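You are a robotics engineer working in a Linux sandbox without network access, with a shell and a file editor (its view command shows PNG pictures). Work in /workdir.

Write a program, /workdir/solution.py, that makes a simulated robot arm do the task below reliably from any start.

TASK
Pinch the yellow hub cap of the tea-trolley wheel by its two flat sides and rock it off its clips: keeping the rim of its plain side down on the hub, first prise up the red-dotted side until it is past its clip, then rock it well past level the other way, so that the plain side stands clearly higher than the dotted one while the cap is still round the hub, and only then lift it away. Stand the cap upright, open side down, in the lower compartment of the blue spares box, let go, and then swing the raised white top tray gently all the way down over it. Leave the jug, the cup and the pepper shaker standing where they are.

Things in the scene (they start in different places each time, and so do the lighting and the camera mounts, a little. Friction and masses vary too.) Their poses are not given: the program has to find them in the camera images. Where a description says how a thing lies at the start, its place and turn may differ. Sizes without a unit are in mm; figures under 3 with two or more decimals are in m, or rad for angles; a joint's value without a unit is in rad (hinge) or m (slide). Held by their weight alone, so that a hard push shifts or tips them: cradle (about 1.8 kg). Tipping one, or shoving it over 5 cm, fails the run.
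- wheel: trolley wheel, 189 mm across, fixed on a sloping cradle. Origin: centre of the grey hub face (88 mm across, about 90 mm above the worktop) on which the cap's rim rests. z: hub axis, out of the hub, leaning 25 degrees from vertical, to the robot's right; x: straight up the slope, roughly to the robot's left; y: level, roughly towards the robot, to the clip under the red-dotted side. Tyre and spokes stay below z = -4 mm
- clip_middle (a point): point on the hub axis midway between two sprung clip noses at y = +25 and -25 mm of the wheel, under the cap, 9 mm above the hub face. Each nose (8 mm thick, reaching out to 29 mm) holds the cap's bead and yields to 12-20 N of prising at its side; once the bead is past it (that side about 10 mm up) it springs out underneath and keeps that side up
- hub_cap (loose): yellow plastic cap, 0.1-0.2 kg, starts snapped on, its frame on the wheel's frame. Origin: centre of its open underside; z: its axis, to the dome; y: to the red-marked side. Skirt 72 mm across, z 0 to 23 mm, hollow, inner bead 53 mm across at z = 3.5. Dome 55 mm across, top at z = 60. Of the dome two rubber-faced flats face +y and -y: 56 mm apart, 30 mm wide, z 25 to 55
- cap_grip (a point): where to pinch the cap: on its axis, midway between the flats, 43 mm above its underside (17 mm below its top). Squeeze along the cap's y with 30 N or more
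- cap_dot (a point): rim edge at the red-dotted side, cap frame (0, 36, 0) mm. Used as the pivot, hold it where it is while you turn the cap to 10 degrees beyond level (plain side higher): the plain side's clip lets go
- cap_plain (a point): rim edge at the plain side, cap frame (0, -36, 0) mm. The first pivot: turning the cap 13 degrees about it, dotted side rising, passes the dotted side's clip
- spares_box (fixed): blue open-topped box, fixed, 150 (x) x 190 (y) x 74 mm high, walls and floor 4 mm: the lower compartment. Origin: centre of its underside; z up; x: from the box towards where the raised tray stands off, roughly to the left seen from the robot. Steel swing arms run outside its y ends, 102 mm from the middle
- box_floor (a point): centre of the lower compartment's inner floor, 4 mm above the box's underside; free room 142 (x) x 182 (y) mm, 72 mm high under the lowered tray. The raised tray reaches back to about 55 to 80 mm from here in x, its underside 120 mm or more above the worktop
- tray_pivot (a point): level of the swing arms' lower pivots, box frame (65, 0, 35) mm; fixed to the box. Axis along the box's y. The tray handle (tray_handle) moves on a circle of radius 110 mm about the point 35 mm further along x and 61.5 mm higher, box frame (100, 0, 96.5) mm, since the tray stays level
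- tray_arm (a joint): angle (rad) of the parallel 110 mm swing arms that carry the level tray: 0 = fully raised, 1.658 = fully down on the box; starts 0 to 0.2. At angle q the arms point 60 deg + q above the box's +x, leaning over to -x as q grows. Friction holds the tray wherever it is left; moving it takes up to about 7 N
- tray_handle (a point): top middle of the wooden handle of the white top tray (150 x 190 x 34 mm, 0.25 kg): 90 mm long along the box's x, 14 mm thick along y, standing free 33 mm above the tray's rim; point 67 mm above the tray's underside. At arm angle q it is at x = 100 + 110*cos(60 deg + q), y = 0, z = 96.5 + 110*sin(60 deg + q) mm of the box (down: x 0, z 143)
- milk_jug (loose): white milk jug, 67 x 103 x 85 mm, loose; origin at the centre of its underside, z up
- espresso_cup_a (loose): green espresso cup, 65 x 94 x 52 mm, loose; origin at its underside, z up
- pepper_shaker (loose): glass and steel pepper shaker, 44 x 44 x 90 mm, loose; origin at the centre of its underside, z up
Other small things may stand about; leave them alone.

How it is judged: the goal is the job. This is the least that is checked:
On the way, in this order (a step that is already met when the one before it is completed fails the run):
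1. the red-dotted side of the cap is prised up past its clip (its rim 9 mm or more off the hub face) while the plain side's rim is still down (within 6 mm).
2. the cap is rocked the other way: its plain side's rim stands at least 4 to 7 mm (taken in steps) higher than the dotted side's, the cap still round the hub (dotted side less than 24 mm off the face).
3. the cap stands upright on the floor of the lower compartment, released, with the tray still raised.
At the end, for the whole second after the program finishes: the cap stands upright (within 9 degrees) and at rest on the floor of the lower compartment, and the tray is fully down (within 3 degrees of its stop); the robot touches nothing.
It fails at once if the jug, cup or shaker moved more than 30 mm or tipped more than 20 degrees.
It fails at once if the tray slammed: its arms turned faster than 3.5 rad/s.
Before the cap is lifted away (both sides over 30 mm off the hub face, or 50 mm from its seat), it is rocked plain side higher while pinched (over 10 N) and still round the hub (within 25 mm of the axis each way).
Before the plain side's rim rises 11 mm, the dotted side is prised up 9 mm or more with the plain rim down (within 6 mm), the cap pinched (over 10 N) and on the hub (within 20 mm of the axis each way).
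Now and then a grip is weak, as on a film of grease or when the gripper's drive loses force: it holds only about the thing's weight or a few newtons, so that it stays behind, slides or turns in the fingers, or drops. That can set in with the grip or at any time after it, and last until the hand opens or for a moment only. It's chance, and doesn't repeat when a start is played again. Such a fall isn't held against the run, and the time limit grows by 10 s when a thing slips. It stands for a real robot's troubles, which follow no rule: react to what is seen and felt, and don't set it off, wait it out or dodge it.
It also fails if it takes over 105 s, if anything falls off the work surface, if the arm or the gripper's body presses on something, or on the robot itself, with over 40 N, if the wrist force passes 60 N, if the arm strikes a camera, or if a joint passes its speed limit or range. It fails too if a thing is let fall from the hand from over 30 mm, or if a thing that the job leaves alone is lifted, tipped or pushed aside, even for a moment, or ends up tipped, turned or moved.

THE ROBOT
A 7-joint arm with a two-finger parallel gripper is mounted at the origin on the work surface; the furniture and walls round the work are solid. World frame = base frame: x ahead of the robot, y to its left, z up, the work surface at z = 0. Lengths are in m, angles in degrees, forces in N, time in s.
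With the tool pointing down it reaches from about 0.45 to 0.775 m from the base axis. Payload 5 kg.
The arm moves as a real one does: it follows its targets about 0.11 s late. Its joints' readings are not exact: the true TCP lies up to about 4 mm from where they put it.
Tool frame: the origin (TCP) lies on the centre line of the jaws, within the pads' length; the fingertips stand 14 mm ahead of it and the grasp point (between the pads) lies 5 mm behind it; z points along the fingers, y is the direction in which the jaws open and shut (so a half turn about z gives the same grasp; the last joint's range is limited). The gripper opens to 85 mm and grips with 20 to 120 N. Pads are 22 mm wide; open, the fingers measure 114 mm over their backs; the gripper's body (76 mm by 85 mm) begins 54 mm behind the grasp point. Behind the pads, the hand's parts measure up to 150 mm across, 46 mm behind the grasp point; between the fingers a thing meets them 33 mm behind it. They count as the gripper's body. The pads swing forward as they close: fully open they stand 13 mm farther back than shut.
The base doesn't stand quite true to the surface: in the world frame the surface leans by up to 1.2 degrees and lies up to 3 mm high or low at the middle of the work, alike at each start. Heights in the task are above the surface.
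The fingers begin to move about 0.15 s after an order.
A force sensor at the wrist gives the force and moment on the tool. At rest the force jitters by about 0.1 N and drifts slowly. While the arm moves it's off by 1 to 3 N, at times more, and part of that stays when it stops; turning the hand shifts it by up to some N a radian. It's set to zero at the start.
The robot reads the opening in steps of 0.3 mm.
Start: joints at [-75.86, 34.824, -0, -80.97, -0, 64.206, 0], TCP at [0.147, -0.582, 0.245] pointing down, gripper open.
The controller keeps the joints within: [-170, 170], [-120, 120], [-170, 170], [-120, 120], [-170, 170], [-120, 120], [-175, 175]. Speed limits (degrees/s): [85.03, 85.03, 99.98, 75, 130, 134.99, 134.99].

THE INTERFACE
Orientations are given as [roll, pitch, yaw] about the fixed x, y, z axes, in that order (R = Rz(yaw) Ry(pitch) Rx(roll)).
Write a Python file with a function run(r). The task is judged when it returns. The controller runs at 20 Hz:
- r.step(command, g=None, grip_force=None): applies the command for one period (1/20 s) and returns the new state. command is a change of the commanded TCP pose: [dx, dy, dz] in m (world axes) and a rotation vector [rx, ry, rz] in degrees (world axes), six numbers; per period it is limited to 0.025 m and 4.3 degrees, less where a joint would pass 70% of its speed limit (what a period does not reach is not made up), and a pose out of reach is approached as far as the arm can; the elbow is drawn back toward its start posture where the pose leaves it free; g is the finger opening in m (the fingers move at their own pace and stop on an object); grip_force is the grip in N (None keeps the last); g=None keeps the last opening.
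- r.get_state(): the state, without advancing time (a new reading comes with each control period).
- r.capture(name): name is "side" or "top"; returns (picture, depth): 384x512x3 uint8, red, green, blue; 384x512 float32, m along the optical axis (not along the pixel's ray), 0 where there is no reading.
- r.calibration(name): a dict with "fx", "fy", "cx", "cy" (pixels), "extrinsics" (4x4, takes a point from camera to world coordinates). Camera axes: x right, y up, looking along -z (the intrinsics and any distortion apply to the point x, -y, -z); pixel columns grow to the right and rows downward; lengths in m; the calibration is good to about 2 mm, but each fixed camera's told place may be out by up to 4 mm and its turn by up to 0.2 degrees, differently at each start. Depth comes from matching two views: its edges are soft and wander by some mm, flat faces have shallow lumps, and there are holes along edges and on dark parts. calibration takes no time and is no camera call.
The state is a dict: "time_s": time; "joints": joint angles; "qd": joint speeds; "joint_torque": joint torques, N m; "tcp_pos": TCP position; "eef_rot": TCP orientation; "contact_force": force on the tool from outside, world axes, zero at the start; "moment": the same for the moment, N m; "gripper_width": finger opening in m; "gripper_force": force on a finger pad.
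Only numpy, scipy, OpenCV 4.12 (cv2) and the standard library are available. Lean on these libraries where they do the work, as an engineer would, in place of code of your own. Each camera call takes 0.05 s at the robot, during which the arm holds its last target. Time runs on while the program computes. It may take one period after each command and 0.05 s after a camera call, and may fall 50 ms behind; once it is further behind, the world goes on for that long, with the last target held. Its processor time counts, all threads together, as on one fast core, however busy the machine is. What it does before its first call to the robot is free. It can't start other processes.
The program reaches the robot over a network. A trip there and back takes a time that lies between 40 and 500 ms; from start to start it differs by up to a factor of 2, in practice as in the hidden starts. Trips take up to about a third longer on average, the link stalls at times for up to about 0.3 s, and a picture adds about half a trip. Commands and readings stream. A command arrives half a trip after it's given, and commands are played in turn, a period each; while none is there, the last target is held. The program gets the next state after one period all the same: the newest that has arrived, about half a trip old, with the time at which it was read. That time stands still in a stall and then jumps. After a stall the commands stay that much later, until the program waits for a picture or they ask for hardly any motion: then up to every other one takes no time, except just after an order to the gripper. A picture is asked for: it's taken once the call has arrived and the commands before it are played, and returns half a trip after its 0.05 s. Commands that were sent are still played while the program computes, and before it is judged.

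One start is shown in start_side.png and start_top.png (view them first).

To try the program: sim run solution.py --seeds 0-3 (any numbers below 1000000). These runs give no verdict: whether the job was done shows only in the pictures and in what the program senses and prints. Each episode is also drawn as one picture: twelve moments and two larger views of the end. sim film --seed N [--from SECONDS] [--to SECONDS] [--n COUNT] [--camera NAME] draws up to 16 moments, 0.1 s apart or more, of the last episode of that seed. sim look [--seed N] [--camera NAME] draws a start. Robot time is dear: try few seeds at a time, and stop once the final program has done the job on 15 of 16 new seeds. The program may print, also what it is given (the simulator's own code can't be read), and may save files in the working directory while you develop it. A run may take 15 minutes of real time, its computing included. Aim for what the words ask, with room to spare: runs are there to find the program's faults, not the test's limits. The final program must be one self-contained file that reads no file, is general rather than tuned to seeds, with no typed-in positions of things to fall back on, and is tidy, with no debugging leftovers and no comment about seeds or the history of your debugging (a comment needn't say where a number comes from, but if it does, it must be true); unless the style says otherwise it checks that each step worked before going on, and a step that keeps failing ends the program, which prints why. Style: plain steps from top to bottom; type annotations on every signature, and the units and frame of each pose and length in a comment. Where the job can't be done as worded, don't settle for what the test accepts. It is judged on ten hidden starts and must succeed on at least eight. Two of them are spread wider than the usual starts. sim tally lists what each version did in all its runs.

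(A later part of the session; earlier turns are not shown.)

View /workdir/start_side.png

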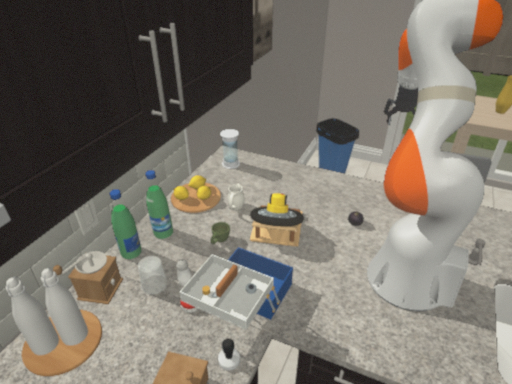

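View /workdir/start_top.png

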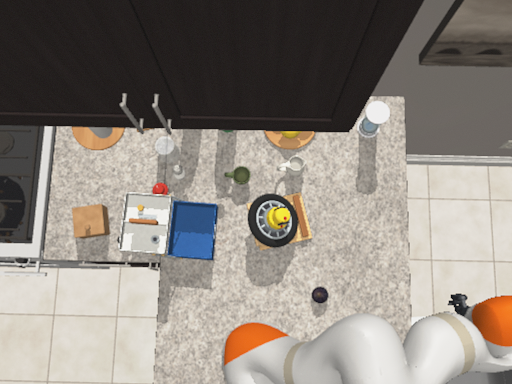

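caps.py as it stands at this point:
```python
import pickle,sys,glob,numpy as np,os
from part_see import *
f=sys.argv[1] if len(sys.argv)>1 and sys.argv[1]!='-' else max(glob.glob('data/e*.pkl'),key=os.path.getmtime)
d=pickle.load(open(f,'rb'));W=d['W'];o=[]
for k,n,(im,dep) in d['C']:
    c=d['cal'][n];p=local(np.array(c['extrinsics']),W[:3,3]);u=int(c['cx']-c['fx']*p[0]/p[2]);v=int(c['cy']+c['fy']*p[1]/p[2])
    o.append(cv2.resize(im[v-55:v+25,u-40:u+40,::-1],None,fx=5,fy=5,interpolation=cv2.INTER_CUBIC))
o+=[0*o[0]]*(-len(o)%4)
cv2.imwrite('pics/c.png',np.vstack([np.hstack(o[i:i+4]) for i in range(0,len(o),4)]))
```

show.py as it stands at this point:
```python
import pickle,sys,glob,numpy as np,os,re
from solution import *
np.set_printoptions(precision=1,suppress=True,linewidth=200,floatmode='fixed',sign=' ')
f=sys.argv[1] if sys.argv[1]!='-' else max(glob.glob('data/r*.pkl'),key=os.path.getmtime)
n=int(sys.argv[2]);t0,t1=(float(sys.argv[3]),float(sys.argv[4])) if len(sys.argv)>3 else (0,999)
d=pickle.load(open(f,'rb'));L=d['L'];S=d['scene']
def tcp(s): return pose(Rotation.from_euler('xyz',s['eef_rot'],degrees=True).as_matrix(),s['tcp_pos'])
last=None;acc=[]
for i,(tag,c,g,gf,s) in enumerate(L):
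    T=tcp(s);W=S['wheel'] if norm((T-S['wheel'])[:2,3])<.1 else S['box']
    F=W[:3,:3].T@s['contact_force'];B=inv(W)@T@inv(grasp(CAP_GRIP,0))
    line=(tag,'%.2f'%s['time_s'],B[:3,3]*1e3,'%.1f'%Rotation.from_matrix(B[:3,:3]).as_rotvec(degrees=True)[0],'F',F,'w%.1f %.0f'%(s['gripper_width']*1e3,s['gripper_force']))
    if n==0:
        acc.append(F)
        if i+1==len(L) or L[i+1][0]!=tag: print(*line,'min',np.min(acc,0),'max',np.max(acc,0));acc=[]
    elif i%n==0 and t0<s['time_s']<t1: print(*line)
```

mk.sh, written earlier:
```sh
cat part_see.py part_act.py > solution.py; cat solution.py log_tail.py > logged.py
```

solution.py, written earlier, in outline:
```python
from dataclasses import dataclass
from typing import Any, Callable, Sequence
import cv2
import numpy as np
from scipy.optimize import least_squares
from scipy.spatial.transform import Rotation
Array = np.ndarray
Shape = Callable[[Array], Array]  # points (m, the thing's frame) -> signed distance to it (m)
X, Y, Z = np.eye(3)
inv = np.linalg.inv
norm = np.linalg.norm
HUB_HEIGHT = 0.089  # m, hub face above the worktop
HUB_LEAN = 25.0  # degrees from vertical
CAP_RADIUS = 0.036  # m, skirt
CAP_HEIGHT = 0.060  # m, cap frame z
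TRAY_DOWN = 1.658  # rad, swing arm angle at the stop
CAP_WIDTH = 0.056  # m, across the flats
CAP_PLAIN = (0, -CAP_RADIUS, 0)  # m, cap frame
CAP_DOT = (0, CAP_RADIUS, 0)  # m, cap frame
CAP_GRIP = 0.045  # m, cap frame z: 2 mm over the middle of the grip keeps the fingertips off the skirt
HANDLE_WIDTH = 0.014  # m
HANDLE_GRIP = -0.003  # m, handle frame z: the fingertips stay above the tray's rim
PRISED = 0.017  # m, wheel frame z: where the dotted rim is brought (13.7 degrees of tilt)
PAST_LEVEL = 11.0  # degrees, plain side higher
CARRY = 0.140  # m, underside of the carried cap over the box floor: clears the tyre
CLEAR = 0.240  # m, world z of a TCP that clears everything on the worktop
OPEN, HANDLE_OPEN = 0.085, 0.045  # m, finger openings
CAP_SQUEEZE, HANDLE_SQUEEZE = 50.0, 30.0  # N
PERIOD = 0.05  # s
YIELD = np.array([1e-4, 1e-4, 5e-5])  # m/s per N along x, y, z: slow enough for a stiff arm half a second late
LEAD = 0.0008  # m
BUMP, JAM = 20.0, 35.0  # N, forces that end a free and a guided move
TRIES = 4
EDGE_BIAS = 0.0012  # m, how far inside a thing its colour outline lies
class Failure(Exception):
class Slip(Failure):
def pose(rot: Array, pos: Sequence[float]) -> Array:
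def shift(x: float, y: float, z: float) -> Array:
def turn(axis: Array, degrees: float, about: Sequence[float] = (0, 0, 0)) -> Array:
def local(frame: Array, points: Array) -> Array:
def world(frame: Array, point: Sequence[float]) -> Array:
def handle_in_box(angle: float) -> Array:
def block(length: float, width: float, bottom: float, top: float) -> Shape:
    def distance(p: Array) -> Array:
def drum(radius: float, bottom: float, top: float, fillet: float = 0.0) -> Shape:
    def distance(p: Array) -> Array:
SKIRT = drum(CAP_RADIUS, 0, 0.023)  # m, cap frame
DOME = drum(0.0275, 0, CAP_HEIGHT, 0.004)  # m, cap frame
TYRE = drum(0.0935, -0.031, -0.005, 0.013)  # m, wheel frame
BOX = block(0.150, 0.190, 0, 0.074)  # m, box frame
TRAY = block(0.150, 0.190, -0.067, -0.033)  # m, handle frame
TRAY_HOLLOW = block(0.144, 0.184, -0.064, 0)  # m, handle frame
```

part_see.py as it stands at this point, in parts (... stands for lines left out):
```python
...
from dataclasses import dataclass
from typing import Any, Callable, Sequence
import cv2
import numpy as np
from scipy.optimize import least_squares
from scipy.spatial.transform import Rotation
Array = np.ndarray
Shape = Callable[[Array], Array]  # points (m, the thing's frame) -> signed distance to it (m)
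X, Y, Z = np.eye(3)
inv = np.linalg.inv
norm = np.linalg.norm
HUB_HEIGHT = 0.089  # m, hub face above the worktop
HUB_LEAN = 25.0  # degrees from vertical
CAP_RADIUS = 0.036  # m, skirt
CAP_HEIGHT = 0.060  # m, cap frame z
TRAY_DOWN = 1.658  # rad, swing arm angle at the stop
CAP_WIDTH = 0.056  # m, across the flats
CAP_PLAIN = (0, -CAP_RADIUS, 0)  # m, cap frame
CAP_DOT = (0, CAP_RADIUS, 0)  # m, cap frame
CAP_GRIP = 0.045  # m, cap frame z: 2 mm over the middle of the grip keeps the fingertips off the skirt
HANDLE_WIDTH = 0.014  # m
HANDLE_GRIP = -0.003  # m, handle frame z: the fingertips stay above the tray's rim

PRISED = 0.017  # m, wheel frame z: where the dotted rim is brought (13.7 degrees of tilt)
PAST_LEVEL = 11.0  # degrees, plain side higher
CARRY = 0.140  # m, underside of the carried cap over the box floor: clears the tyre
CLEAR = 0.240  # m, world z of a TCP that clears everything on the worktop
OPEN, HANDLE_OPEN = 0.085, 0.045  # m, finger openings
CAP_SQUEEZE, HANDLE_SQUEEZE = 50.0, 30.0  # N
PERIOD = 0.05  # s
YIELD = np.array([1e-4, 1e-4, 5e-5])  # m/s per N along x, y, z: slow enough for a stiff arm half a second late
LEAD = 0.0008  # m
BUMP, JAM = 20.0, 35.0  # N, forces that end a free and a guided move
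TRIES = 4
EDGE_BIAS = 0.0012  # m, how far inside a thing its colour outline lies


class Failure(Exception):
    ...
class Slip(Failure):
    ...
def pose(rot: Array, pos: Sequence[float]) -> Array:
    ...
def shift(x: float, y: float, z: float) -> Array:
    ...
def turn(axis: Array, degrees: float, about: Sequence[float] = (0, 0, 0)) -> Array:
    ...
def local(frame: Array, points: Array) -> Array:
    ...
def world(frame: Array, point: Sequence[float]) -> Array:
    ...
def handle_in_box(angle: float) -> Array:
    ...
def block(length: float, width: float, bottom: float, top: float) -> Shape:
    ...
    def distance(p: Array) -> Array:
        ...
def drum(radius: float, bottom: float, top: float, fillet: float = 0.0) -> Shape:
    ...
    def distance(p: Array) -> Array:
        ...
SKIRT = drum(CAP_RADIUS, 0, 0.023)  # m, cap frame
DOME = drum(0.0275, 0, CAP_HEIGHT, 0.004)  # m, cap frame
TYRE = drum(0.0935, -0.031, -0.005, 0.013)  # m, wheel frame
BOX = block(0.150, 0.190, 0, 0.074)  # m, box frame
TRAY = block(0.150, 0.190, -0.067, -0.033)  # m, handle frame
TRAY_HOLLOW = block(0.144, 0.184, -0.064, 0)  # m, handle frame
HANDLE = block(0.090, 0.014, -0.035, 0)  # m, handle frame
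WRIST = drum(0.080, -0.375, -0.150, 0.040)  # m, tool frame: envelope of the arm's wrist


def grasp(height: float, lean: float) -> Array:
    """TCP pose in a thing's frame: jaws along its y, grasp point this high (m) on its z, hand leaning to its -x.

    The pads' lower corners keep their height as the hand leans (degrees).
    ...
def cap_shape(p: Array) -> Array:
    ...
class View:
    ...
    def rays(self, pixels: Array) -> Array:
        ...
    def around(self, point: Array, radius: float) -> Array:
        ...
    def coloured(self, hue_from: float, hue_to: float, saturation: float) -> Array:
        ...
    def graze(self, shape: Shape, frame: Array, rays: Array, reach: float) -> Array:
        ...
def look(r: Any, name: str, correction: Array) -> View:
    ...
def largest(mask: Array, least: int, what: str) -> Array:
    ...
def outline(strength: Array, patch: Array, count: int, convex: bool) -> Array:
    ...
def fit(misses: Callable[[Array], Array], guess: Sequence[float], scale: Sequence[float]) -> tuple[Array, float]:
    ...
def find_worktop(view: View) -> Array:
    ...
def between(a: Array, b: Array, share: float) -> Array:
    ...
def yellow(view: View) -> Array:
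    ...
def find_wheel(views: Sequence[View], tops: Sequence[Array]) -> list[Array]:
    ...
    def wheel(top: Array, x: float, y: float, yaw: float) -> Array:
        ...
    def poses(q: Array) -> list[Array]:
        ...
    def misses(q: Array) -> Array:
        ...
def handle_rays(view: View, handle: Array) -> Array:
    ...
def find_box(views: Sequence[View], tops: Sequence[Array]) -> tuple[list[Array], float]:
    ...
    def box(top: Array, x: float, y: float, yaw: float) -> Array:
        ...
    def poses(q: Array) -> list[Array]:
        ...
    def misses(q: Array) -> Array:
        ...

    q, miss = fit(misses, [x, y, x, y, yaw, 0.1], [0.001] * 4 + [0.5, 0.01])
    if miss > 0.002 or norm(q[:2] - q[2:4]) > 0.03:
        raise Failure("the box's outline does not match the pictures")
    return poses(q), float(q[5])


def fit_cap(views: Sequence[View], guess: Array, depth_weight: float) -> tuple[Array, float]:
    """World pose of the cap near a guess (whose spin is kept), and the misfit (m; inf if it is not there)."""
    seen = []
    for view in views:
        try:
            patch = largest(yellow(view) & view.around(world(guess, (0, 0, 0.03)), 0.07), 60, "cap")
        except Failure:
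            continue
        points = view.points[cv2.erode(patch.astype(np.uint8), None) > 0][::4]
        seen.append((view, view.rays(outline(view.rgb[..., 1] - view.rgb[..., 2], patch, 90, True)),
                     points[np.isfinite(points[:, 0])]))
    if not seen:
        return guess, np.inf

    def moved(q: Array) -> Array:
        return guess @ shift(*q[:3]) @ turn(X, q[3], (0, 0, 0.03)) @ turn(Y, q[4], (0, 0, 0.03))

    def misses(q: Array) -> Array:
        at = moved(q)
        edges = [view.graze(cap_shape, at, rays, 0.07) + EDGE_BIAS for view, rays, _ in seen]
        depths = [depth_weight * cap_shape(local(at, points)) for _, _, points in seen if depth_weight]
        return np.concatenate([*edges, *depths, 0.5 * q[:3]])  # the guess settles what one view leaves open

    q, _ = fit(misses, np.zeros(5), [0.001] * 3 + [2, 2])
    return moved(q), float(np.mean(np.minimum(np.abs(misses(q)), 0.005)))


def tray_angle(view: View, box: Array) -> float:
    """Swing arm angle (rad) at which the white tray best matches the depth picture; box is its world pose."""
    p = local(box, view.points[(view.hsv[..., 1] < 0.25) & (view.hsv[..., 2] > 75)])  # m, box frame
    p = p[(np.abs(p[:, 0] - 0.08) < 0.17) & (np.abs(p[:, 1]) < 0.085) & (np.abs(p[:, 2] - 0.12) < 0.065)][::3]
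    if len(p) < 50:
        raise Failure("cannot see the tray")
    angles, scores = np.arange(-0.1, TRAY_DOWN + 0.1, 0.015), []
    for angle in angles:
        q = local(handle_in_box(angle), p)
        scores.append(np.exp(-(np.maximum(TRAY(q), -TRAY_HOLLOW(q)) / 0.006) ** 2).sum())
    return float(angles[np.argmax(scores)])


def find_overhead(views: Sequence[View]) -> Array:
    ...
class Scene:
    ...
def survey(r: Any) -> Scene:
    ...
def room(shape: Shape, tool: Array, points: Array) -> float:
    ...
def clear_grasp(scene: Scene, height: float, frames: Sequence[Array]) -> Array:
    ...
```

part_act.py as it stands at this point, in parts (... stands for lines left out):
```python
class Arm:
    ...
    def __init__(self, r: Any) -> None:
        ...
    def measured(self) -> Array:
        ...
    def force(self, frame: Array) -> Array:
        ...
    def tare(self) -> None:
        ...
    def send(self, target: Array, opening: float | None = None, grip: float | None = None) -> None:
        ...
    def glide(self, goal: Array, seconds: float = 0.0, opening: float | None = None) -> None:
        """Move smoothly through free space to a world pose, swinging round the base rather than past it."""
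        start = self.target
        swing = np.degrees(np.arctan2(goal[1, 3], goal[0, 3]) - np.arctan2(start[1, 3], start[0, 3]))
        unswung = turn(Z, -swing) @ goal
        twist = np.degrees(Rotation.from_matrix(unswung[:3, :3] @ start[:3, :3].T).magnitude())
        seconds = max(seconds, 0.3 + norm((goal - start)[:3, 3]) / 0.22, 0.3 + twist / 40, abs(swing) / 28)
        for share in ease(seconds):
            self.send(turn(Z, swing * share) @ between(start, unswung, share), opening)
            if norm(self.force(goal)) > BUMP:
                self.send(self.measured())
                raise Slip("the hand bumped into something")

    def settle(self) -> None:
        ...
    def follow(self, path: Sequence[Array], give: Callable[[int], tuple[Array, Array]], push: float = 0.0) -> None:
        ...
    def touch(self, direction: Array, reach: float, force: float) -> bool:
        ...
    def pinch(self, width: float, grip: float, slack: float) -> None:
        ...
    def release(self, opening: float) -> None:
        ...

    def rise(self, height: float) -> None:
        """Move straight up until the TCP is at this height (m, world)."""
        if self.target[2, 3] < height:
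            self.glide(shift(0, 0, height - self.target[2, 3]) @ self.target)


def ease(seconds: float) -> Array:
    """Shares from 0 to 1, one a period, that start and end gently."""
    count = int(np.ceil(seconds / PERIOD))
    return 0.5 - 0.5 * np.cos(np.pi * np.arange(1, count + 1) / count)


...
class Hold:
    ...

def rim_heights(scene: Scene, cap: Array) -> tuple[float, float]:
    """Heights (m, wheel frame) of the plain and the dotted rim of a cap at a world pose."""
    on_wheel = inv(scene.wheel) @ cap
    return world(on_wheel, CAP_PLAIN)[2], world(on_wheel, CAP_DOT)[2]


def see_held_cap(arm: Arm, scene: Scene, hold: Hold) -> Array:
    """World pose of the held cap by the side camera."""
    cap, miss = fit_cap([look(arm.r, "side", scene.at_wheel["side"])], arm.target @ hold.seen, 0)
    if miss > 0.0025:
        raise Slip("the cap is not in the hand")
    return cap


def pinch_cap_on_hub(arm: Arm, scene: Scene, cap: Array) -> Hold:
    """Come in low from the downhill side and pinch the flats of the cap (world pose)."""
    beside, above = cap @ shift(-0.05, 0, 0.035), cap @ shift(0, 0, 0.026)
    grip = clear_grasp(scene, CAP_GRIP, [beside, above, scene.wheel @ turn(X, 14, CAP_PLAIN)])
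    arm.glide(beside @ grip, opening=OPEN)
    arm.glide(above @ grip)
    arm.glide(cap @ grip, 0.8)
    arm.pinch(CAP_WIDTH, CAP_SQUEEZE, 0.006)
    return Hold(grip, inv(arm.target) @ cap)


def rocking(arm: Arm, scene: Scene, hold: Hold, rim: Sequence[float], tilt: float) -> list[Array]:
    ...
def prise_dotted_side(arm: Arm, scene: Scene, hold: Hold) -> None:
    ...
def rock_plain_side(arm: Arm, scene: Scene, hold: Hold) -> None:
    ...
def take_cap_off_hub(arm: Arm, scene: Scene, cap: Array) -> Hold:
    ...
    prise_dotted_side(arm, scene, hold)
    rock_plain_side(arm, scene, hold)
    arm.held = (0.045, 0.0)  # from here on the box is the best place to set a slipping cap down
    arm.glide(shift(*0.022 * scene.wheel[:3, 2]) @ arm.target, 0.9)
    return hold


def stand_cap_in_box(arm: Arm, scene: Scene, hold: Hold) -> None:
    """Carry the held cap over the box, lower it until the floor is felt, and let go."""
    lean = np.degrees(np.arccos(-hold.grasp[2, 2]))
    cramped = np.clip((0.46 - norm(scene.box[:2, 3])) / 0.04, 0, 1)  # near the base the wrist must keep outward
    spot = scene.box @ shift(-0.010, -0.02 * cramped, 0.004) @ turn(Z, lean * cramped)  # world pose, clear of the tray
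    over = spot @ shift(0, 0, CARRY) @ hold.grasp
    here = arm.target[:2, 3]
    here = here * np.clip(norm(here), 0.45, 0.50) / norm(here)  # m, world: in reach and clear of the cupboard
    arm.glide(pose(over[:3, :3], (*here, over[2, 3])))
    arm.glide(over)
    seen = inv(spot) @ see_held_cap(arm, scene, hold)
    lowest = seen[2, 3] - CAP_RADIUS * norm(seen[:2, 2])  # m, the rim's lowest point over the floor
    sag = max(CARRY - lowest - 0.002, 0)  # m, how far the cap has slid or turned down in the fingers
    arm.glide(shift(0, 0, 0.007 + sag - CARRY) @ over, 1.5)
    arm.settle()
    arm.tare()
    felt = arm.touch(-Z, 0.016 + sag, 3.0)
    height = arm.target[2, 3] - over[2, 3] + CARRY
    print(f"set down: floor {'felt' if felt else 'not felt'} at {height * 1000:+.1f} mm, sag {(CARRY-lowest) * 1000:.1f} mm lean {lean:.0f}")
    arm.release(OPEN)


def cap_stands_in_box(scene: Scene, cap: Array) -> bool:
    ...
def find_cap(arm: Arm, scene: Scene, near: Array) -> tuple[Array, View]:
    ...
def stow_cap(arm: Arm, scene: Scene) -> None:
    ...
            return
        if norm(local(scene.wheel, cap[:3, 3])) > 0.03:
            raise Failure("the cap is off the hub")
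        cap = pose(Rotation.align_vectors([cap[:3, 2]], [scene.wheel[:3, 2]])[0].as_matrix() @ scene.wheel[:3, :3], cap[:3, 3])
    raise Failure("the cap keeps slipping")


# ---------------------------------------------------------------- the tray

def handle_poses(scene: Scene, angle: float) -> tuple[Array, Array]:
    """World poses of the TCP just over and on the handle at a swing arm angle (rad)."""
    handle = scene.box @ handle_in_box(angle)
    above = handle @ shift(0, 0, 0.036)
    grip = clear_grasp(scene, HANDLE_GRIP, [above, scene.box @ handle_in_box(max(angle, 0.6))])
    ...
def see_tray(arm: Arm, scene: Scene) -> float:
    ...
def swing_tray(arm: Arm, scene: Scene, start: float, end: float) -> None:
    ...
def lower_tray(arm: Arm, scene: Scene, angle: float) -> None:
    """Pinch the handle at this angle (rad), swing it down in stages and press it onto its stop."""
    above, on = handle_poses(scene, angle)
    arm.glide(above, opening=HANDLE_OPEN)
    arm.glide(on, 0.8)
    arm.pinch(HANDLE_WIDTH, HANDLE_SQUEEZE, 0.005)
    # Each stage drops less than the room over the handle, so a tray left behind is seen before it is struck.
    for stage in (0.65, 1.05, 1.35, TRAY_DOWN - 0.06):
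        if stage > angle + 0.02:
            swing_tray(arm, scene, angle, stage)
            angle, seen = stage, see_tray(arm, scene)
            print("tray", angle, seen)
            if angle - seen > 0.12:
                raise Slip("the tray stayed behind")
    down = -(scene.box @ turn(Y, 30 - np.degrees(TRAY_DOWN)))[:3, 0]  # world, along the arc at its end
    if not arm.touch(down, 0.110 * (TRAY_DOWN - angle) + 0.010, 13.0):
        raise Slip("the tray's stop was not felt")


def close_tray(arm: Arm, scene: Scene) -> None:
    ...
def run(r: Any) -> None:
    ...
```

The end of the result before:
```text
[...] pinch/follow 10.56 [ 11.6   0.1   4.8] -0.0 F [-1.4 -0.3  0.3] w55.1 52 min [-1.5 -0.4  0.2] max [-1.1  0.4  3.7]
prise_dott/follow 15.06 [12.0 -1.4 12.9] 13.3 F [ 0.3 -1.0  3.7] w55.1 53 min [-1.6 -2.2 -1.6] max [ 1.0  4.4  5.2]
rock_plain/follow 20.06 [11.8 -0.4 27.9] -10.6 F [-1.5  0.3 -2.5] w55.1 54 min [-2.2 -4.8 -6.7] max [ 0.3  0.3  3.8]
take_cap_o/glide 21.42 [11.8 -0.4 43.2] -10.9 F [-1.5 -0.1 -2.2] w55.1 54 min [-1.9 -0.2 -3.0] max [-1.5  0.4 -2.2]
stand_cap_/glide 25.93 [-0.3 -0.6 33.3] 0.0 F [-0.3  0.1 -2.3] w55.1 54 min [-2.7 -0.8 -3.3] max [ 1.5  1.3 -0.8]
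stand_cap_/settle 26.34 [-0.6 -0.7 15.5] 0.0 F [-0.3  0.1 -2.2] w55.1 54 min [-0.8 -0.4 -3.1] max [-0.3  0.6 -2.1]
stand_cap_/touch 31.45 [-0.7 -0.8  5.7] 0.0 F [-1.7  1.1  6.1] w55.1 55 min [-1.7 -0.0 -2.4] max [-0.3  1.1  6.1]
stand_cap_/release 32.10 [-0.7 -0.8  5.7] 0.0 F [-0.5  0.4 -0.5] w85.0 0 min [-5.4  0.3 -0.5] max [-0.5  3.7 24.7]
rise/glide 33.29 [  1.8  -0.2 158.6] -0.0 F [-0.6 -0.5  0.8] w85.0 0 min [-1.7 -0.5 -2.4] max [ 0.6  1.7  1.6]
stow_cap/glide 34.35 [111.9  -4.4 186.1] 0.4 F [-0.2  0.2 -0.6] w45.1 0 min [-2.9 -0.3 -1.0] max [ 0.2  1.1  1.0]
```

```bash
cd /workdir; cat > caps.py <<'E'
import pickle,sys,glob,numpy as np,os
from solution import *
o=[]
for f in sys.argv[2:]:
  d=pickle.load(open(f,'rb'));S=d['scene']
  for k,n,(im,dep) in d['C'][int(sys.argv[1]):]:
    t=d['L'][k-1][4]['tcp_pos'];W=S['wheel'] if norm((t-S['wheel'][:3,3])[:2])<norm((t-S['box'][:3,3])[:2]) else S['box']
    c=d['cal'][n];p=local(np.array(c['extrinsics']),W[:3,3]+(0,0,.06));u=int(c['cx']-c['fx']*p[0]/p[2]);v=int(c['cy']+c['fy']*p[1]/p[2])
    o.append(cv2.resize(im[v-50:v+50,u-50:u+50,::-1],None,fx=4,fy=4,interpolation=cv2.INTER_CUBIC))
o+=[0*o[0]]*(-len(o)%4)
cv2.imwrite('pics/c.png',np.vstack([np.hstack(o[i:i+4]) for i in range(0,len(o),4)]))
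E
python3 caps.py -4 data/r229383.pkl data/r231613.pkl data/r231764.pkl
```

View /workdir/pics/c.png

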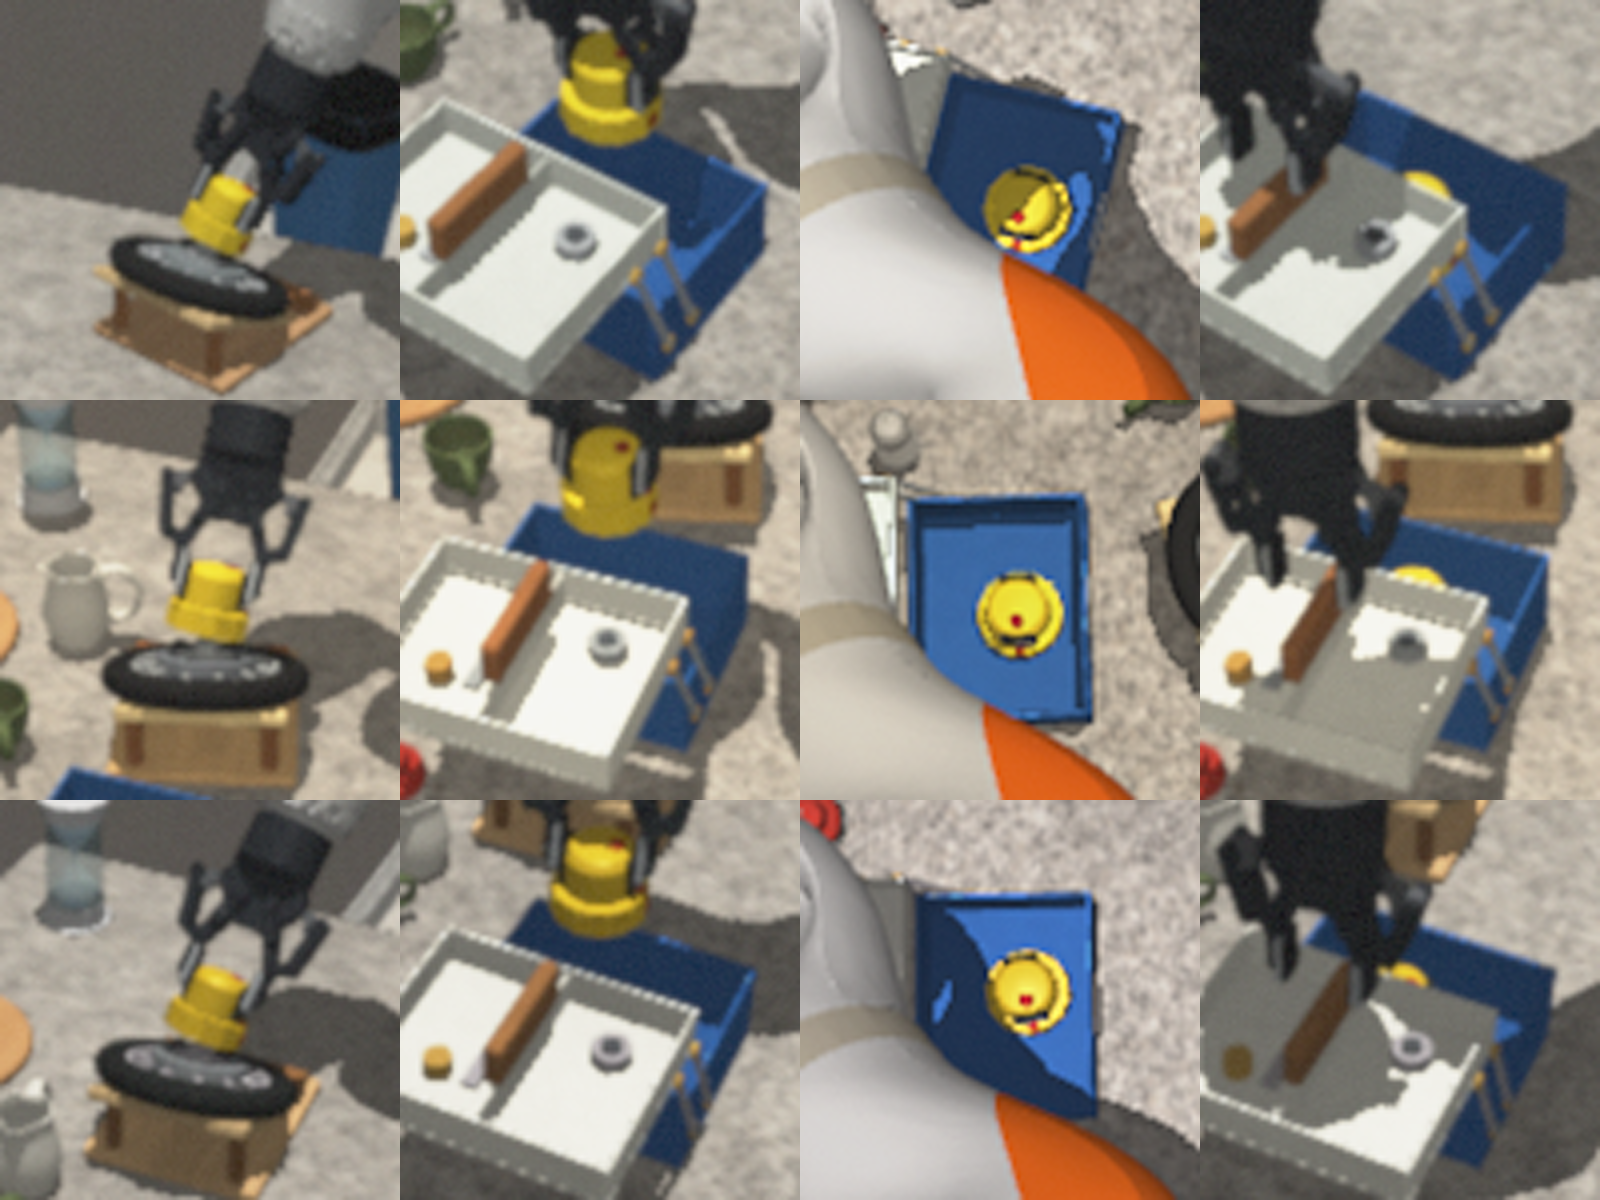

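```bash
cd /workdir; python3 - <<'E'
s=open('part_see.py').read()
a=s.index('def fit_cap(');b=s.index('def tray_angle')
s=s[:a]+'''def cap_rays(view: View, near: Array) -> Array:
    """World rays along the outline of the cap whose middle is near a world point (m)."""
    patch = largest(yellow(view) & view.around(near, 0.07), 60, "cap")
    return view.rays(outline(view.rgb[..., 1] - view.rgb[..., 2], patch, 90, True))


def fit_cap(views: Sequence[View], guess: Array) -> tuple[Array, float]:
    """World pose of the cap near a guess (whose spin is kept), and the misfit (m) of its outline."""
    edges = [cap_rays(view, world(guess, CAP_MIDDLE)) for view in views]

    def moved(q: Array) -> Array:
        return guess @ shift(*q[:3]) @ turn(X, q[3], CAP_MIDDLE) @ turn(Y, q[4], CAP_MIDDLE)

    def misses(q: Array) -> Array:
        gaps = [view.graze(cap_shape, moved(q), rays, 0.07) + EDGE_BIAS for view, rays in zip(views, edges)]
        return np.concatenate([*gaps, 0.5 * q[:3]])  # the guess settles what a single view leaves open

    q, miss = fit(misses, np.zeros(5), [0.001] * 3 + [2, 2])
    return moved(q), miss


def fit_resting_cap(view: View, ground: Array) -> Array:
    """World pose of the cap at rest near a world pose on level ground, by the top camera.

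    A cap that lies on its side is given the spin at which its x points down.
    """
    rays = cap_rays(view, world(ground, CAP_MIDDLE))

    def rest(way: Array, heading: float) -> tuple[float, Array]:
        def moved(q: Array) -> Array:
            return ground @ shift(q[0], q[1], 0) @ turn(Z, q[2]) @ way

        def misses(q: Array) -> Array:
            return np.r_[view.graze(cap_shape, moved(q), rays, 0.07) + EDGE_BIAS, 1e-6 * (q[2] - heading)]

        q, _ = fit(misses, [0, 0, heading], [0.001, 0.001, 2])
        return float(np.mean(np.minimum(np.abs(misses(q)), 0.005))), moved(q)

    miss, upright = rest(np.eye(4), 0)
    on_side = shift(0, 0, 0.034) @ turn(Y, 100) @ shift(0, 0, -0.03)
    side_miss, lying = min((rest(on_side, heading) for heading in range(0, 360, 45)), key=lambda found: found[0])
    if side_miss < miss:
        return lying
    red = (view.coloured(-1, 25, 0.5) | view.coloured(335, 361, 0.5))
    if not (red & view.around(world(upright, (0, 0, CAP_HEIGHT)), 0.024)).any():
        raise Failure("the cap has landed upside down")
    return upright


'''+s[b:]
s=s.replace("CAP_GRIP = 0.045","CAP_MIDDLE = (0, 0, 0.03)  # m, cap frame\nCAP_GRIP = 0.045")
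s=s.replace("LEAD = 0.0008  # m","LEAD = 0.0007  # m")
s=s.replace('''WRIST = drum(''','''FINGERS = block(0.028, 0.114, -0.051, 0.012)  # m, tool frame, open
HAND = block(0.076, 0.150, -0.150, -0.051)  # m, tool frame
WRIST = drum(''')
open('part_see.py','w').write(s)

s=open('part_act.py').read()
a=s.index('        start = self.target\n        swing = np.degrees');b=s.index('            if norm(self.force(goal)) > BUMP')
s=s[:a]+'''        start = self.target
        swing = np.degrees(np.arctan2(goal[1, 3], goal[0, 3]) - np.arctan2(start[1, 3], start[0, 3]))
        spin = heading(goal) - heading(start)  # never the way round that passes the last joint's limit
        rest = pose((turn(Z, -spin) @ goal)[:3, :3], (turn(Z, -swing) @ goal)[:3, 3])
        tilt = np.degrees(Rotation.from_matrix(rest[:3, :3] @ start[:3, :3].T).magnitude())
        seconds = max(seconds, 0.3 + max(norm((goal - start)[:3, 3]) / 0.22, abs(spin - swing) / 45, tilt / 25),
                      abs(swing) / 28)
        for share in ease(seconds):
            now = between(start, rest, share)
            self.send(pose((turn(Z, spin * share) @ now)[:3, :3], (turn(Z, swing * share) @ now)[:3, 3]), opening)
'''+s[b:]
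s=s.replace('''def ease(seconds''','''def heading(tool: Array) -> float:
    """Yaw (degrees, world) of a TCP pose that points downward, taken from its jaw direction."""
    return float(np.degrees(np.arctan2(tool[0, 1], -tool[1, 1])))


def wrist_reach(tool: Array) -> float:
    """Distance (m) from the shoulder to the wrist at a world TCP pose; the elbow allows 0.41 to 0.82."""
    return float(norm(world(tool, (0, 0, -0.2855)) - (0, 0, 0.36)))


def ease(seconds''')
a=s.index('def see_held_cap');b=s.index('def pinch_cap_on_hub')
s=s[:a]+'''def see_held_cap(arm: Arm, scene: Scene, hold: Hold) -> Array:
    """World pose of the held cap by the side camera."""
    try:
        cap, miss = fit_cap([look(arm.r, "side", scene.at_wheel["side"])], arm.target @ hold.seen)
    except Failure as why:
        raise Slip("the cap is not in the hand") from why
    if miss > 0.002:
        raise Slip("the cap is not where the hand should have it")
    return cap


'''+s[b:]
a=s.index('def stand_cap_in_box');b=s.index('# ---------------------------------------------------------------- the tray')
s=s[:a]+'''def set_down_pose(scene: Scene, grip: Array) -> Array:
    """World pose in which a cap held by this grasp meets the box floor, clear of the raised tray.

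    The hand leans by 45 degrees at most; a cap held more steeply is stood on its rim and tips upright when let go.
    """
    lean = np.degrees(np.arccos(-grip[2, 2]))
    tipped = turn(Y, max(lean - 45, 0), (CAP_RADIUS, 0, 0))
    spot = scene.box @ shift(-0.010, 0, 0.004)
    cramped = np.clip((0.455 - wrist_reach(spot @ tipped @ grip)) / 0.035, 0, 1)  # near the base, keep outward
    return spot @ shift(0, -0.02 * cramped, 0) @ turn(Z, min(lean, 15) * cramped) @ tipped


def lowest_point(cap: Array) -> float:
    """World height (m) of the lowest point of the rim of a cap at this world pose."""
    return cap[2, 3] - CAP_RADIUS * norm(cap[:2, 2])


def stand_cap_in_box(arm: Arm, scene: Scene, hold: Hold) -> None:
    """Carry the held cap over the box, lower it until the floor is felt, and let go."""
    down = set_down_pose(scene, hold.grasp)
    over = shift(0, 0, CARRY) @ down @ hold.grasp
    here = arm.target[:2, 3]
    here = here * np.clip(norm(here), 0.45, 0.50) / norm(here)  # m, world: in reach and clear of the cupboard
    arm.glide(pose(over[:3, :3], (*here, over[2, 3])))
    arm.glide(over)
    gap = lowest_point(see_held_cap(arm, scene, hold)) - lowest_point(down)  # m; less if the cap has slid or turned
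    arm.glide(shift(0, 0, 0.007 - min(gap + 0.002, CARRY)) @ over, 1.5)
    arm.settle()
    arm.tare()
    felt = arm.touch(-Z, 0.016 + max(CARRY - gap, 0), 3.0)
    height = arm.target[2, 3] - over[2, 3] + CARRY
    print(f"set down: floor {'felt' if felt else 'not felt'} at {height * 1000:+.1f} mm, sag {(CARRY-gap) * 1000:.1f} mm lean {np.degrees(np.arccos(-hold.grasp[2, 2])):.0f}")
    arm.release(OPEN)


def on_hub(scene: Scene, cap: Array) -> bool:
    """Whether a cap at this world pose sits round the hub."""
    return bool(norm(local(scene.wheel, cap[:3, 3]) - 0.01 * Z) < 0.025)


def in_box(scene: Scene, point: Array) -> bool:
    """Whether a world point (m) lies inside the box."""
    return bool(BOX(local(scene.box, point)) < 0)


def find_cap(arm: Arm, scene: Scene) -> tuple[Array, View]:
    """Move the arm out of the top camera's way and find the cap: its world pose and the top view of it."""
    near = arm.target[:3, 3]  # m, world: where the cap was last held
    by_box = norm(local(scene.box, near)[:2]) < 0.1
    if by_box:
        arm.rise(CLEAR)
        arm.glide(turn(Z, 15) @ scene.box @ shift(0.14, 0, CLEAR) @ grasp(0, 0))
    else:
        arm.glide(arm.target @ shift(0, 0, -0.026))
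        arm.glide(turn(Z, -25) @ scene.wheel @ shift(0, 0, 0.09) @ grasp(CAP_GRIP, 0))
    corrections = scene.at_box if by_box else scene.at_wheel
    top = look(arm.r, "top", corrections["top"])
    patches = cv2.morphologyEx((yellow(top) & (top.points[..., 2] < 0.2)).astype(np.uint8), cv2.MORPH_CLOSE, None)
    count, labels, stats, _ = cv2.connectedComponentsWithStats(patches)
    middles = [np.nanmedian(top.points[labels == i], axis=0) for i in range(1, count) if stats[i, cv2.CC_STAT_AREA] > 150]
    if not middles:
        raise Failure("cannot see the cap")
    middle = min(middles, key=lambda p: norm(p[:2] - near[:2]))  # m, world, on the cap's upper side
    x, y, height = local(scene.box, middle)
    if height < 0.08:
        return fit_resting_cap(top, scene.box @ shift(x, y, 0.004 * in_box(scene, middle - 0.02 * Z))), top
    guess = pose(scene.wheel[:3, :3], middle) @ shift(0, 0, -0.045)
    cap, miss = fit_cap([top, look(arm.r, "side", corrections["side"])], guess)
    if miss > 0.002:
        raise Failure("the cap has come to rest where its pose cannot be made out")
    return cap, top


def pick_up_fallen_cap(arm: Arm, scene: Scene, cap: Array, top: View) -> Hold:
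    """Pinch and lift a cap (world pose) that is off the hub, by a grasp that touches nothing else."""
    if cap[2, 2] > 0.7:
        options = [(cap @ turn(Z, spin), grasp(CAP_GRIP, lean))
                   for lean in (0, 20) for spin in (0, 30, -30, 60, 90, 120)]
    else:
        options = [(cap, grasp(0.031, lean) @ turn(Z, flip)) for lean in (65, 75, 85) for flip in (0, 180)]
    p = top.points[top.around(cap[:3, 3], 0.35) | top.around(scene.box[:3, 3], 0.3)]
    p = p[(local(scene.worktop, p)[:, 2] > 0.018) & (p[:, 2] < 0.3) & (cap_shape(local(cap, p)) > 0.014)]
    rim = [(x, y, 0.074) for s in np.linspace(-1, 1, 80) for side in (-1, 1)
           for x, y in ((0.073 * side, 0.093 * s), (0.073 * s, 0.093 * side))]  # m, box frame: too thin for the depth
    things = np.r_[p, [world(scene.box, point) for point in rim]]  # m, world
    for at, grip in options:
        tool = at @ grip
        stops = [tool, tool @ shift(0, 0, -0.05), set_down_pose(scene, grip) @ grip]
        free = min(room(FINGERS, tool, things), room(HAND, tool, things), *(room(WRIST, stop, things) for stop in stops),
                   *(room(WRIST, stop, scene.overhead) for stop in stops))
        if free > 0 and -135 < heading(tool) < 50 and all(0.412 < wrist_reach(stop) < 0.8 for stop in stops):
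            break
    else:
        raise Failure("there is no room to pick up the fallen cap")
    arm.rise(CLEAR)
    arm.glide(pose(tool[:3, :3], (*stops[1][:2, 3], max(CLEAR - 0.03, stops[1][2, 3]))))
    arm.glide(stops[1])
    arm.glide(tool, 1.2)
    arm.pinch(0.059, CAP_SQUEEZE, 0.008)  # m: any width between the round dome's and that over the flats' corners
    hold = Hold(grip, inv(arm.target) @ at)
    arm.held = (0.045, 0.0)
    arm.rise(CLEAR - 0.04)
    return hold


def stow_cap(arm: Arm, scene: Scene) -> None:
    """Get the cap from the hub into the box, going back for it whenever it slips."""
    cap, top = scene.wheel, None
    for _ in range(TRIES):
        try:
            hold = take_cap_off_hub(arm, scene, cap) if on_hub(scene, cap) else pick_up_fallen_cap(arm, scene, cap, top)
            stand_cap_in_box(arm, scene, hold)
        except Slip as why:
            print(f"{why}; looking for the cap")
            arm.release(OPEN)
        cap, top = find_cap(arm, scene)
        print("cap", np.round((inv(scene.box) @ cap)[:3, 2:].T, 3).ravel(), np.round((inv(scene.wheel) @ cap)[:3, 2:].T, 3).ravel())
        if in_box(scene, cap[:3, 3]) and cap[2, 2] > 0.98:
            return
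    raise Failure("the cap keeps slipping")


'''+s[b:]
s=s.replace('''    above, on = handle_poses(scene, angle)
    arm.glide(above, opening=HANDLE_OPEN)
''','''    above, on = handle_poses(scene, angle)
    arm.rise(above[2, 3])
    arm.glide(above, opening=HANDLE_OPEN)
''')
open('part_act.py','w').write(s)
E
sh mk.sh; cat > t6.py <<'E'
import pickle,time
from solution import *
class R:
    def __init__(s,c,cal):s.c=c;s.cal=cal
    def capture(s,n):return s.c
    def calibration(s,n):return s.cal
for f in ('229383','231613','231764'):
    d=pickle.load(open(f'data/r{f}.pkl','rb'));S=Scene(**d['scene']);k,n,c=d['C'][-2]
    v=look(R(c,d['cal'][n]),n,S.at_box[n]);t=time.process_time()
    print(np.round((inv(S.box)@fit_resting_cap(v,S.box@shift(0,0,.004)))[:3,2:].T,3),time.process_time()-t)
E
python3 t6.py && sim run logged.py --seeds 0-1; for f in data/r229383.pkl data/r231613.pkl; do python3 show.py $f 0 | tail -19; done
```

```text
[[ 0.    -0.     1.   ]
 [-0.013 -0.001  0.004]] 0.13211855000000006
[[-0.    -0.     1.   ]
 [-0.015  0.003  0.004]] 0.14659361999999998
[[ 0.     0.     1.   ]
 [-0.018 -0.014  0.004]] 0.13855996999999998
seed 0: ran (62.33 s, 0.66 s of it while the program computed)
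  peaks (forces smoothed over 0.04 s; joint_speed as a share of its limit): {'wrist_N': 32.37, 'joint_speed': 0.4}
  printed:
    prised: plain rim 3 mm, dotted rim 16 mm off the hub
    rocked: plain rim 30 mm, dotted rim 16 mm off the hub
    set down: floor felt at -2.7 mm, sag -2.5 mm lean 0
    cap [-0.    -0.     1.    -0.011  0.001  0.004] [ 0.423  0.     0.906  0.386  0.222 -0.274]
    tray 0.65 0.635
    tray 1.05 1.0099999999999998
    tray 1.35 1.3099999999999998
    tray 1.5979999999999999 1.5499999999999998
    tray 1.6249999999999998
    done: the cap stands in the box and the tray is down
    data/r229383.pkl
seed 1: ran (86.05 s, 0.68 s of it while the program computed)
  peaks (forces smoothed over 0.04 s; joint_speed as a share of its limit): {'wrist_N': 19.18, 'joint_speed': 0.47}
  printed:
    the grip is weak; looking for the cap
    cap [-0.38  -0.09   0.921 -0.235 -0.034  0.088] [ 0.036  0.023  0.999 -0.001 -0.001  0.   ]
    the grip gave way; looking for the cap
    cap [-0.378 -0.099  0.921 -0.235 -0.034  0.089] [ 0.036  0.014  0.999 -0.002 -0.002  0.   ]
    prised: plain rim 1 mm, dotted rim 15 mm off the hub
    rocked: plain rim 31 mm, dotted rim 15 mm off the hub
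    set down: floor felt at -1.4 mm, sag -0.3 mm lean 15
    cap [-0.    -0.     1.    -0.013  0.003  0.004] [ 0.423 -0.     0.906  0.165 -0.03  -0.171]
    tray 0.65 0.635
    tray 1.05 1.025
    tray 1.35 1.325
    tray 1.5979999999999999 1.5949999999999998
    tray 1.64
    done: the cap stands in the box and the tray is down
    data/r231613.pkl
seed 0 drawn, picture: /workdir/pics/film_13_0.png
seed 1 drawn, picture: /workdir/pics/film_13_1.png
2 run
take_cap_o/glide 20.67 [ 0.7 -1.2 39.2] -11.0 F [-0.5 -1.7 -0.2] w55.1 54 min [-0.7 -1.9 -0.3] max [-0.2 -1.3  0.1]
stand_cap_/glide 26.82 [-9.6  0.4 28.1] 0.0 F [-0.6 -0.2 -1.8] w55.1 54 min [-4.9 -3.3 -2.4] max [ 4.6  1.1  0.5]
stand_cap_/settle 27.22 [-9.9  0.2 11.0] 0.0 F [-0.2 -1.2 -1.4] w55.1 54 min [-0.3 -1.2 -2.1] max [ 0.2 -0.5 -1.4]
stand_cap_/touch 33.17 [-10.0   0.0   1.3] 0.0 F [-2.8  0.9 11.3] w55.1 56 min [-2.8 -1.4 -1.5] max [  0.1   0.9  11.3]
stand_cap_/release 33.77 [-10.0   0.0   1.3] 0.0 F [-0.1 -1.2  0.1] w82.7 0 min [-6.1 -1.4  0.1] max [-0.1  5.3 32.4]
rise/glide 35.02 [ -7.5   1.6 163.3] -0.0 F [-0.2 -1.4 -0.6] w85.0 0 min [-1.4 -1.6 -2.0] max [ 1.5 -0.2  0.9]
find_cap/glide 36.52 [ 194.0  103.9  193.3] 0.2 F [ 0.4 -1.9 -0.1] w85.0 0 min [-1.7 -2.2 -0.8] max [ 1.1  0.6  1.9]
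lower_tray/glide 38.88 [ 136.9    0.0  165.9] 0.0 F [-0.6 -0.7  0.0] w45.1 0 min [-1.3 -2.8 -0.6] max [ 0.7  1.7  1.4]
pinch/settle 39.28 [ 136.9    0.0  152.2] 0.0 F [-0.1 -1.0  0.1] w45.1 0 min [-0.5 -1.3 -0.6] max [ 0.5 -0.8  0.3]
lower_tray/pinch 42.03 [136.9  -0.1 152.2] -0.0 F [-0.2 -3.5 -0.2] w14.9 1 min [-0.2 -3.5 -0.2] max [ 0.0 -1.0  0.2]
pinch/glide 42.43 [136.8  -0.5 152.2] -0.0 F [-0.7 -5.6 -0.0] w13.8 20 min [-0.7 -7.0 -1.0] max [ 0.0 -4.9  0.2]
lower_tray/pinch 42.48 [136.8  -0.6 152.2] -0.0 F [-0.9 -4.9 -0.7] w14.1 3 min [-0.9 -4.9 -0.7] max [-0.9 -4.9 -0.7]
pinch/follow 43.18 [136.9  -0.8 152.2] 0.0 F [-0.8  1.4  2.3] w13.8 21 min [-1.3 -3.3  0.1] max [-0.8  1.7  3.0]
lower_tray/pinch 43.23 [136.9  -0.8 152.2] 0.0 F [-0.6  1.3  2.2] w13.8 21 min [-0.6  1.3  2.2] max [-0.6  1.3  2.2]
pinch/follow 44.33 [136.9  -0.7 152.3] -0.0 F [ 0.3 -0.2  0.2] w13.5 33 min [-0.6 -0.2  0.2] max [ 0.6  1.2  3.0]
swing_tray/follow 53.21 [  4.2  -0.2 104.9] 0.0 F [-2.9 -1.5  2.8] w13.5 34 min [-3.0 -1.9 -3.6] max [ 4.2  2.0  7.4]
lower_tray/touch 59.33 [-0.9 -0.3 94.9] -0.0 F [-5.0  2.2 21.1] w13.5 36 min [-5.7 -2.5 -7.5] max [  0.3   2.2  21.1]
close_tray/release 59.92 [-0.7 -0.2 94.8] -0.0 F [-0.0 -1.2  0.2] w41.6 0 min [-5.4 -1.2 -0.0] max [  0.0   3.1  25.4]
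rise/glide 60.43 [ -0.6   0.0 104.8] 0.0 F [ 0.1 -1.0 -0.8] w45.1 0 min [-0.1 -2.0 -1.3] max [ 0.2 -1.0  0.1]
take_cap_o/glide 45.88 [10.6 -1.3 42.2] -10.9 F [-1.9  0.4 -2.2] w55.1 54 min [-2.1 -0.2 -2.7] max [-1.6  0.4 -2.2]
stand_cap_/glide 50.71 [  2.0   0.2  33.3] 0.0 F [-0.4  0.2 -2.6] w55.1 54 min [-3.5 -1.5 -3.1] max [ 0.1  1.2 -0.2]
stand_cap_/settle 51.11 [  1.7   0.1  15.4] 0.0 F [-0.5  0.3 -2.0] w55.1 54 min [-0.7 -0.3 -2.7] max [-0.1  0.7 -2.0]
stand_cap_/touch 56.16 [ 1.7 -0.0  7.0] 0.0 F [ 0.6  1.0  2.5] w55.1 54 min [-0.7  0.1 -2.2] max [ 0.6  1.0  2.5]
stand_cap_/release 56.82 [ 1.6 -0.0  7.0] 0.0 F [-0.4  0.3 -0.4] w85.0 0 min [-0.6  0.2 -0.6] max [ 2.2  2.5  9.7]
rise/glide 58.00 [   4.1    0.7  157.1] -0.0 F [ 0.3  1.5 -0.5] w85.0 0 min [-1.2 -0.7 -2.4] max [ 0.6  1.5  0.5]
find_cap/glide 59.57 [ 223.6   75.9  193.1] 0.4 F [ 1.7 -0.3 -0.2] w85.0 0 min [-2.6 -2.0 -1.0] max [ 1.7  1.0  1.1]
lower_tray/glide 61.87 [150.2  -0.0 160.8] -0.0 F [-0.1  0.4  0.3] w45.1 0 min [-2.1 -1.2 -0.6] max [ 2.1  1.8  0.8]
pinch/settle 62.27 [ 150.1    0.0  146.5] 0.0 F [-0.2  0.3  0.1] w45.1 0 min [-0.7 -0.1 -0.6] max [ 0.9  0.6  0.1]
lower_tray/pinch 64.82 [150.1  -0.1 146.4] -0.0 F [-0.3 -1.6 -0.2] w16.9 1 min [-0.4 -1.6 -0.2] max [-0.1  0.3  0.3]
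pinch/glide 65.22 [150.1  -1.1 146.6] -0.1 F [ -0.1 -11.3  -3.9] w13.8 10 min [ -0.3 -11.8  -4.4] max [-0.1 -3.2 -0.8]
lower_tray/pinch 65.28 [150.1  -0.8 146.5] -0.0 F [-0.5 -1.3  0.9] w15.5 1 min [-0.5 -1.3  0.9] max [-0.5 -1.3  0.9]
pinch/follow 65.97 [150.2  -1.7 146.4] 0.0 F [ 0.1  4.2  3.4] w13.5 24 min [-0.3 -0.0 -0.2] max [ 0.2  4.3  4.0]
lower_tray/pinch 66.02 [150.2  -1.8 146.5] 0.0 F [ 0.1  4.1  3.2] w13.5 24 min [ 0.1  4.1  3.2] max [ 0.1  4.1  3.2]
pinch/follow 67.12 [150.2  -1.7 146.5] 0.0 F [-0.0  0.9 -0.1] w13.5 32 min [-0.1  0.9 -0.1] max [ 0.2  3.9  3.1]
swing_tray/follow 76.44 [  5.8  -1.0 102.2] 0.0 F [ 3.7  0.8 -1.4] w13.5 31 min [-0.1 -0.7 -9.9] max [ 4.7  2.2 -0.1]
lower_tray/touch 82.88 [ 1.6 -1.1 93.9] -0.0 F [  3.0   4.4  14.5] w13.5 34 min [ 1.1 -0.7 -9.4] max [  5.2   4.4  14.5]
close_tray/release 83.55 [ 1.5 -1.0 94.0] 0.0 F [-0.2  0.2  0.1] w44.8 0 min [-0.2  0.1 -0.0] max [  3.4   5.4  18.5]
rise/glide 84.05 [ 1.5 -0.9 98.9] 0.0 F [ 0.1  0.2 -0.5] w45.1 0 min [-0.2  0.2 -0.9] max [ 0.1  0.4  0.1]
```

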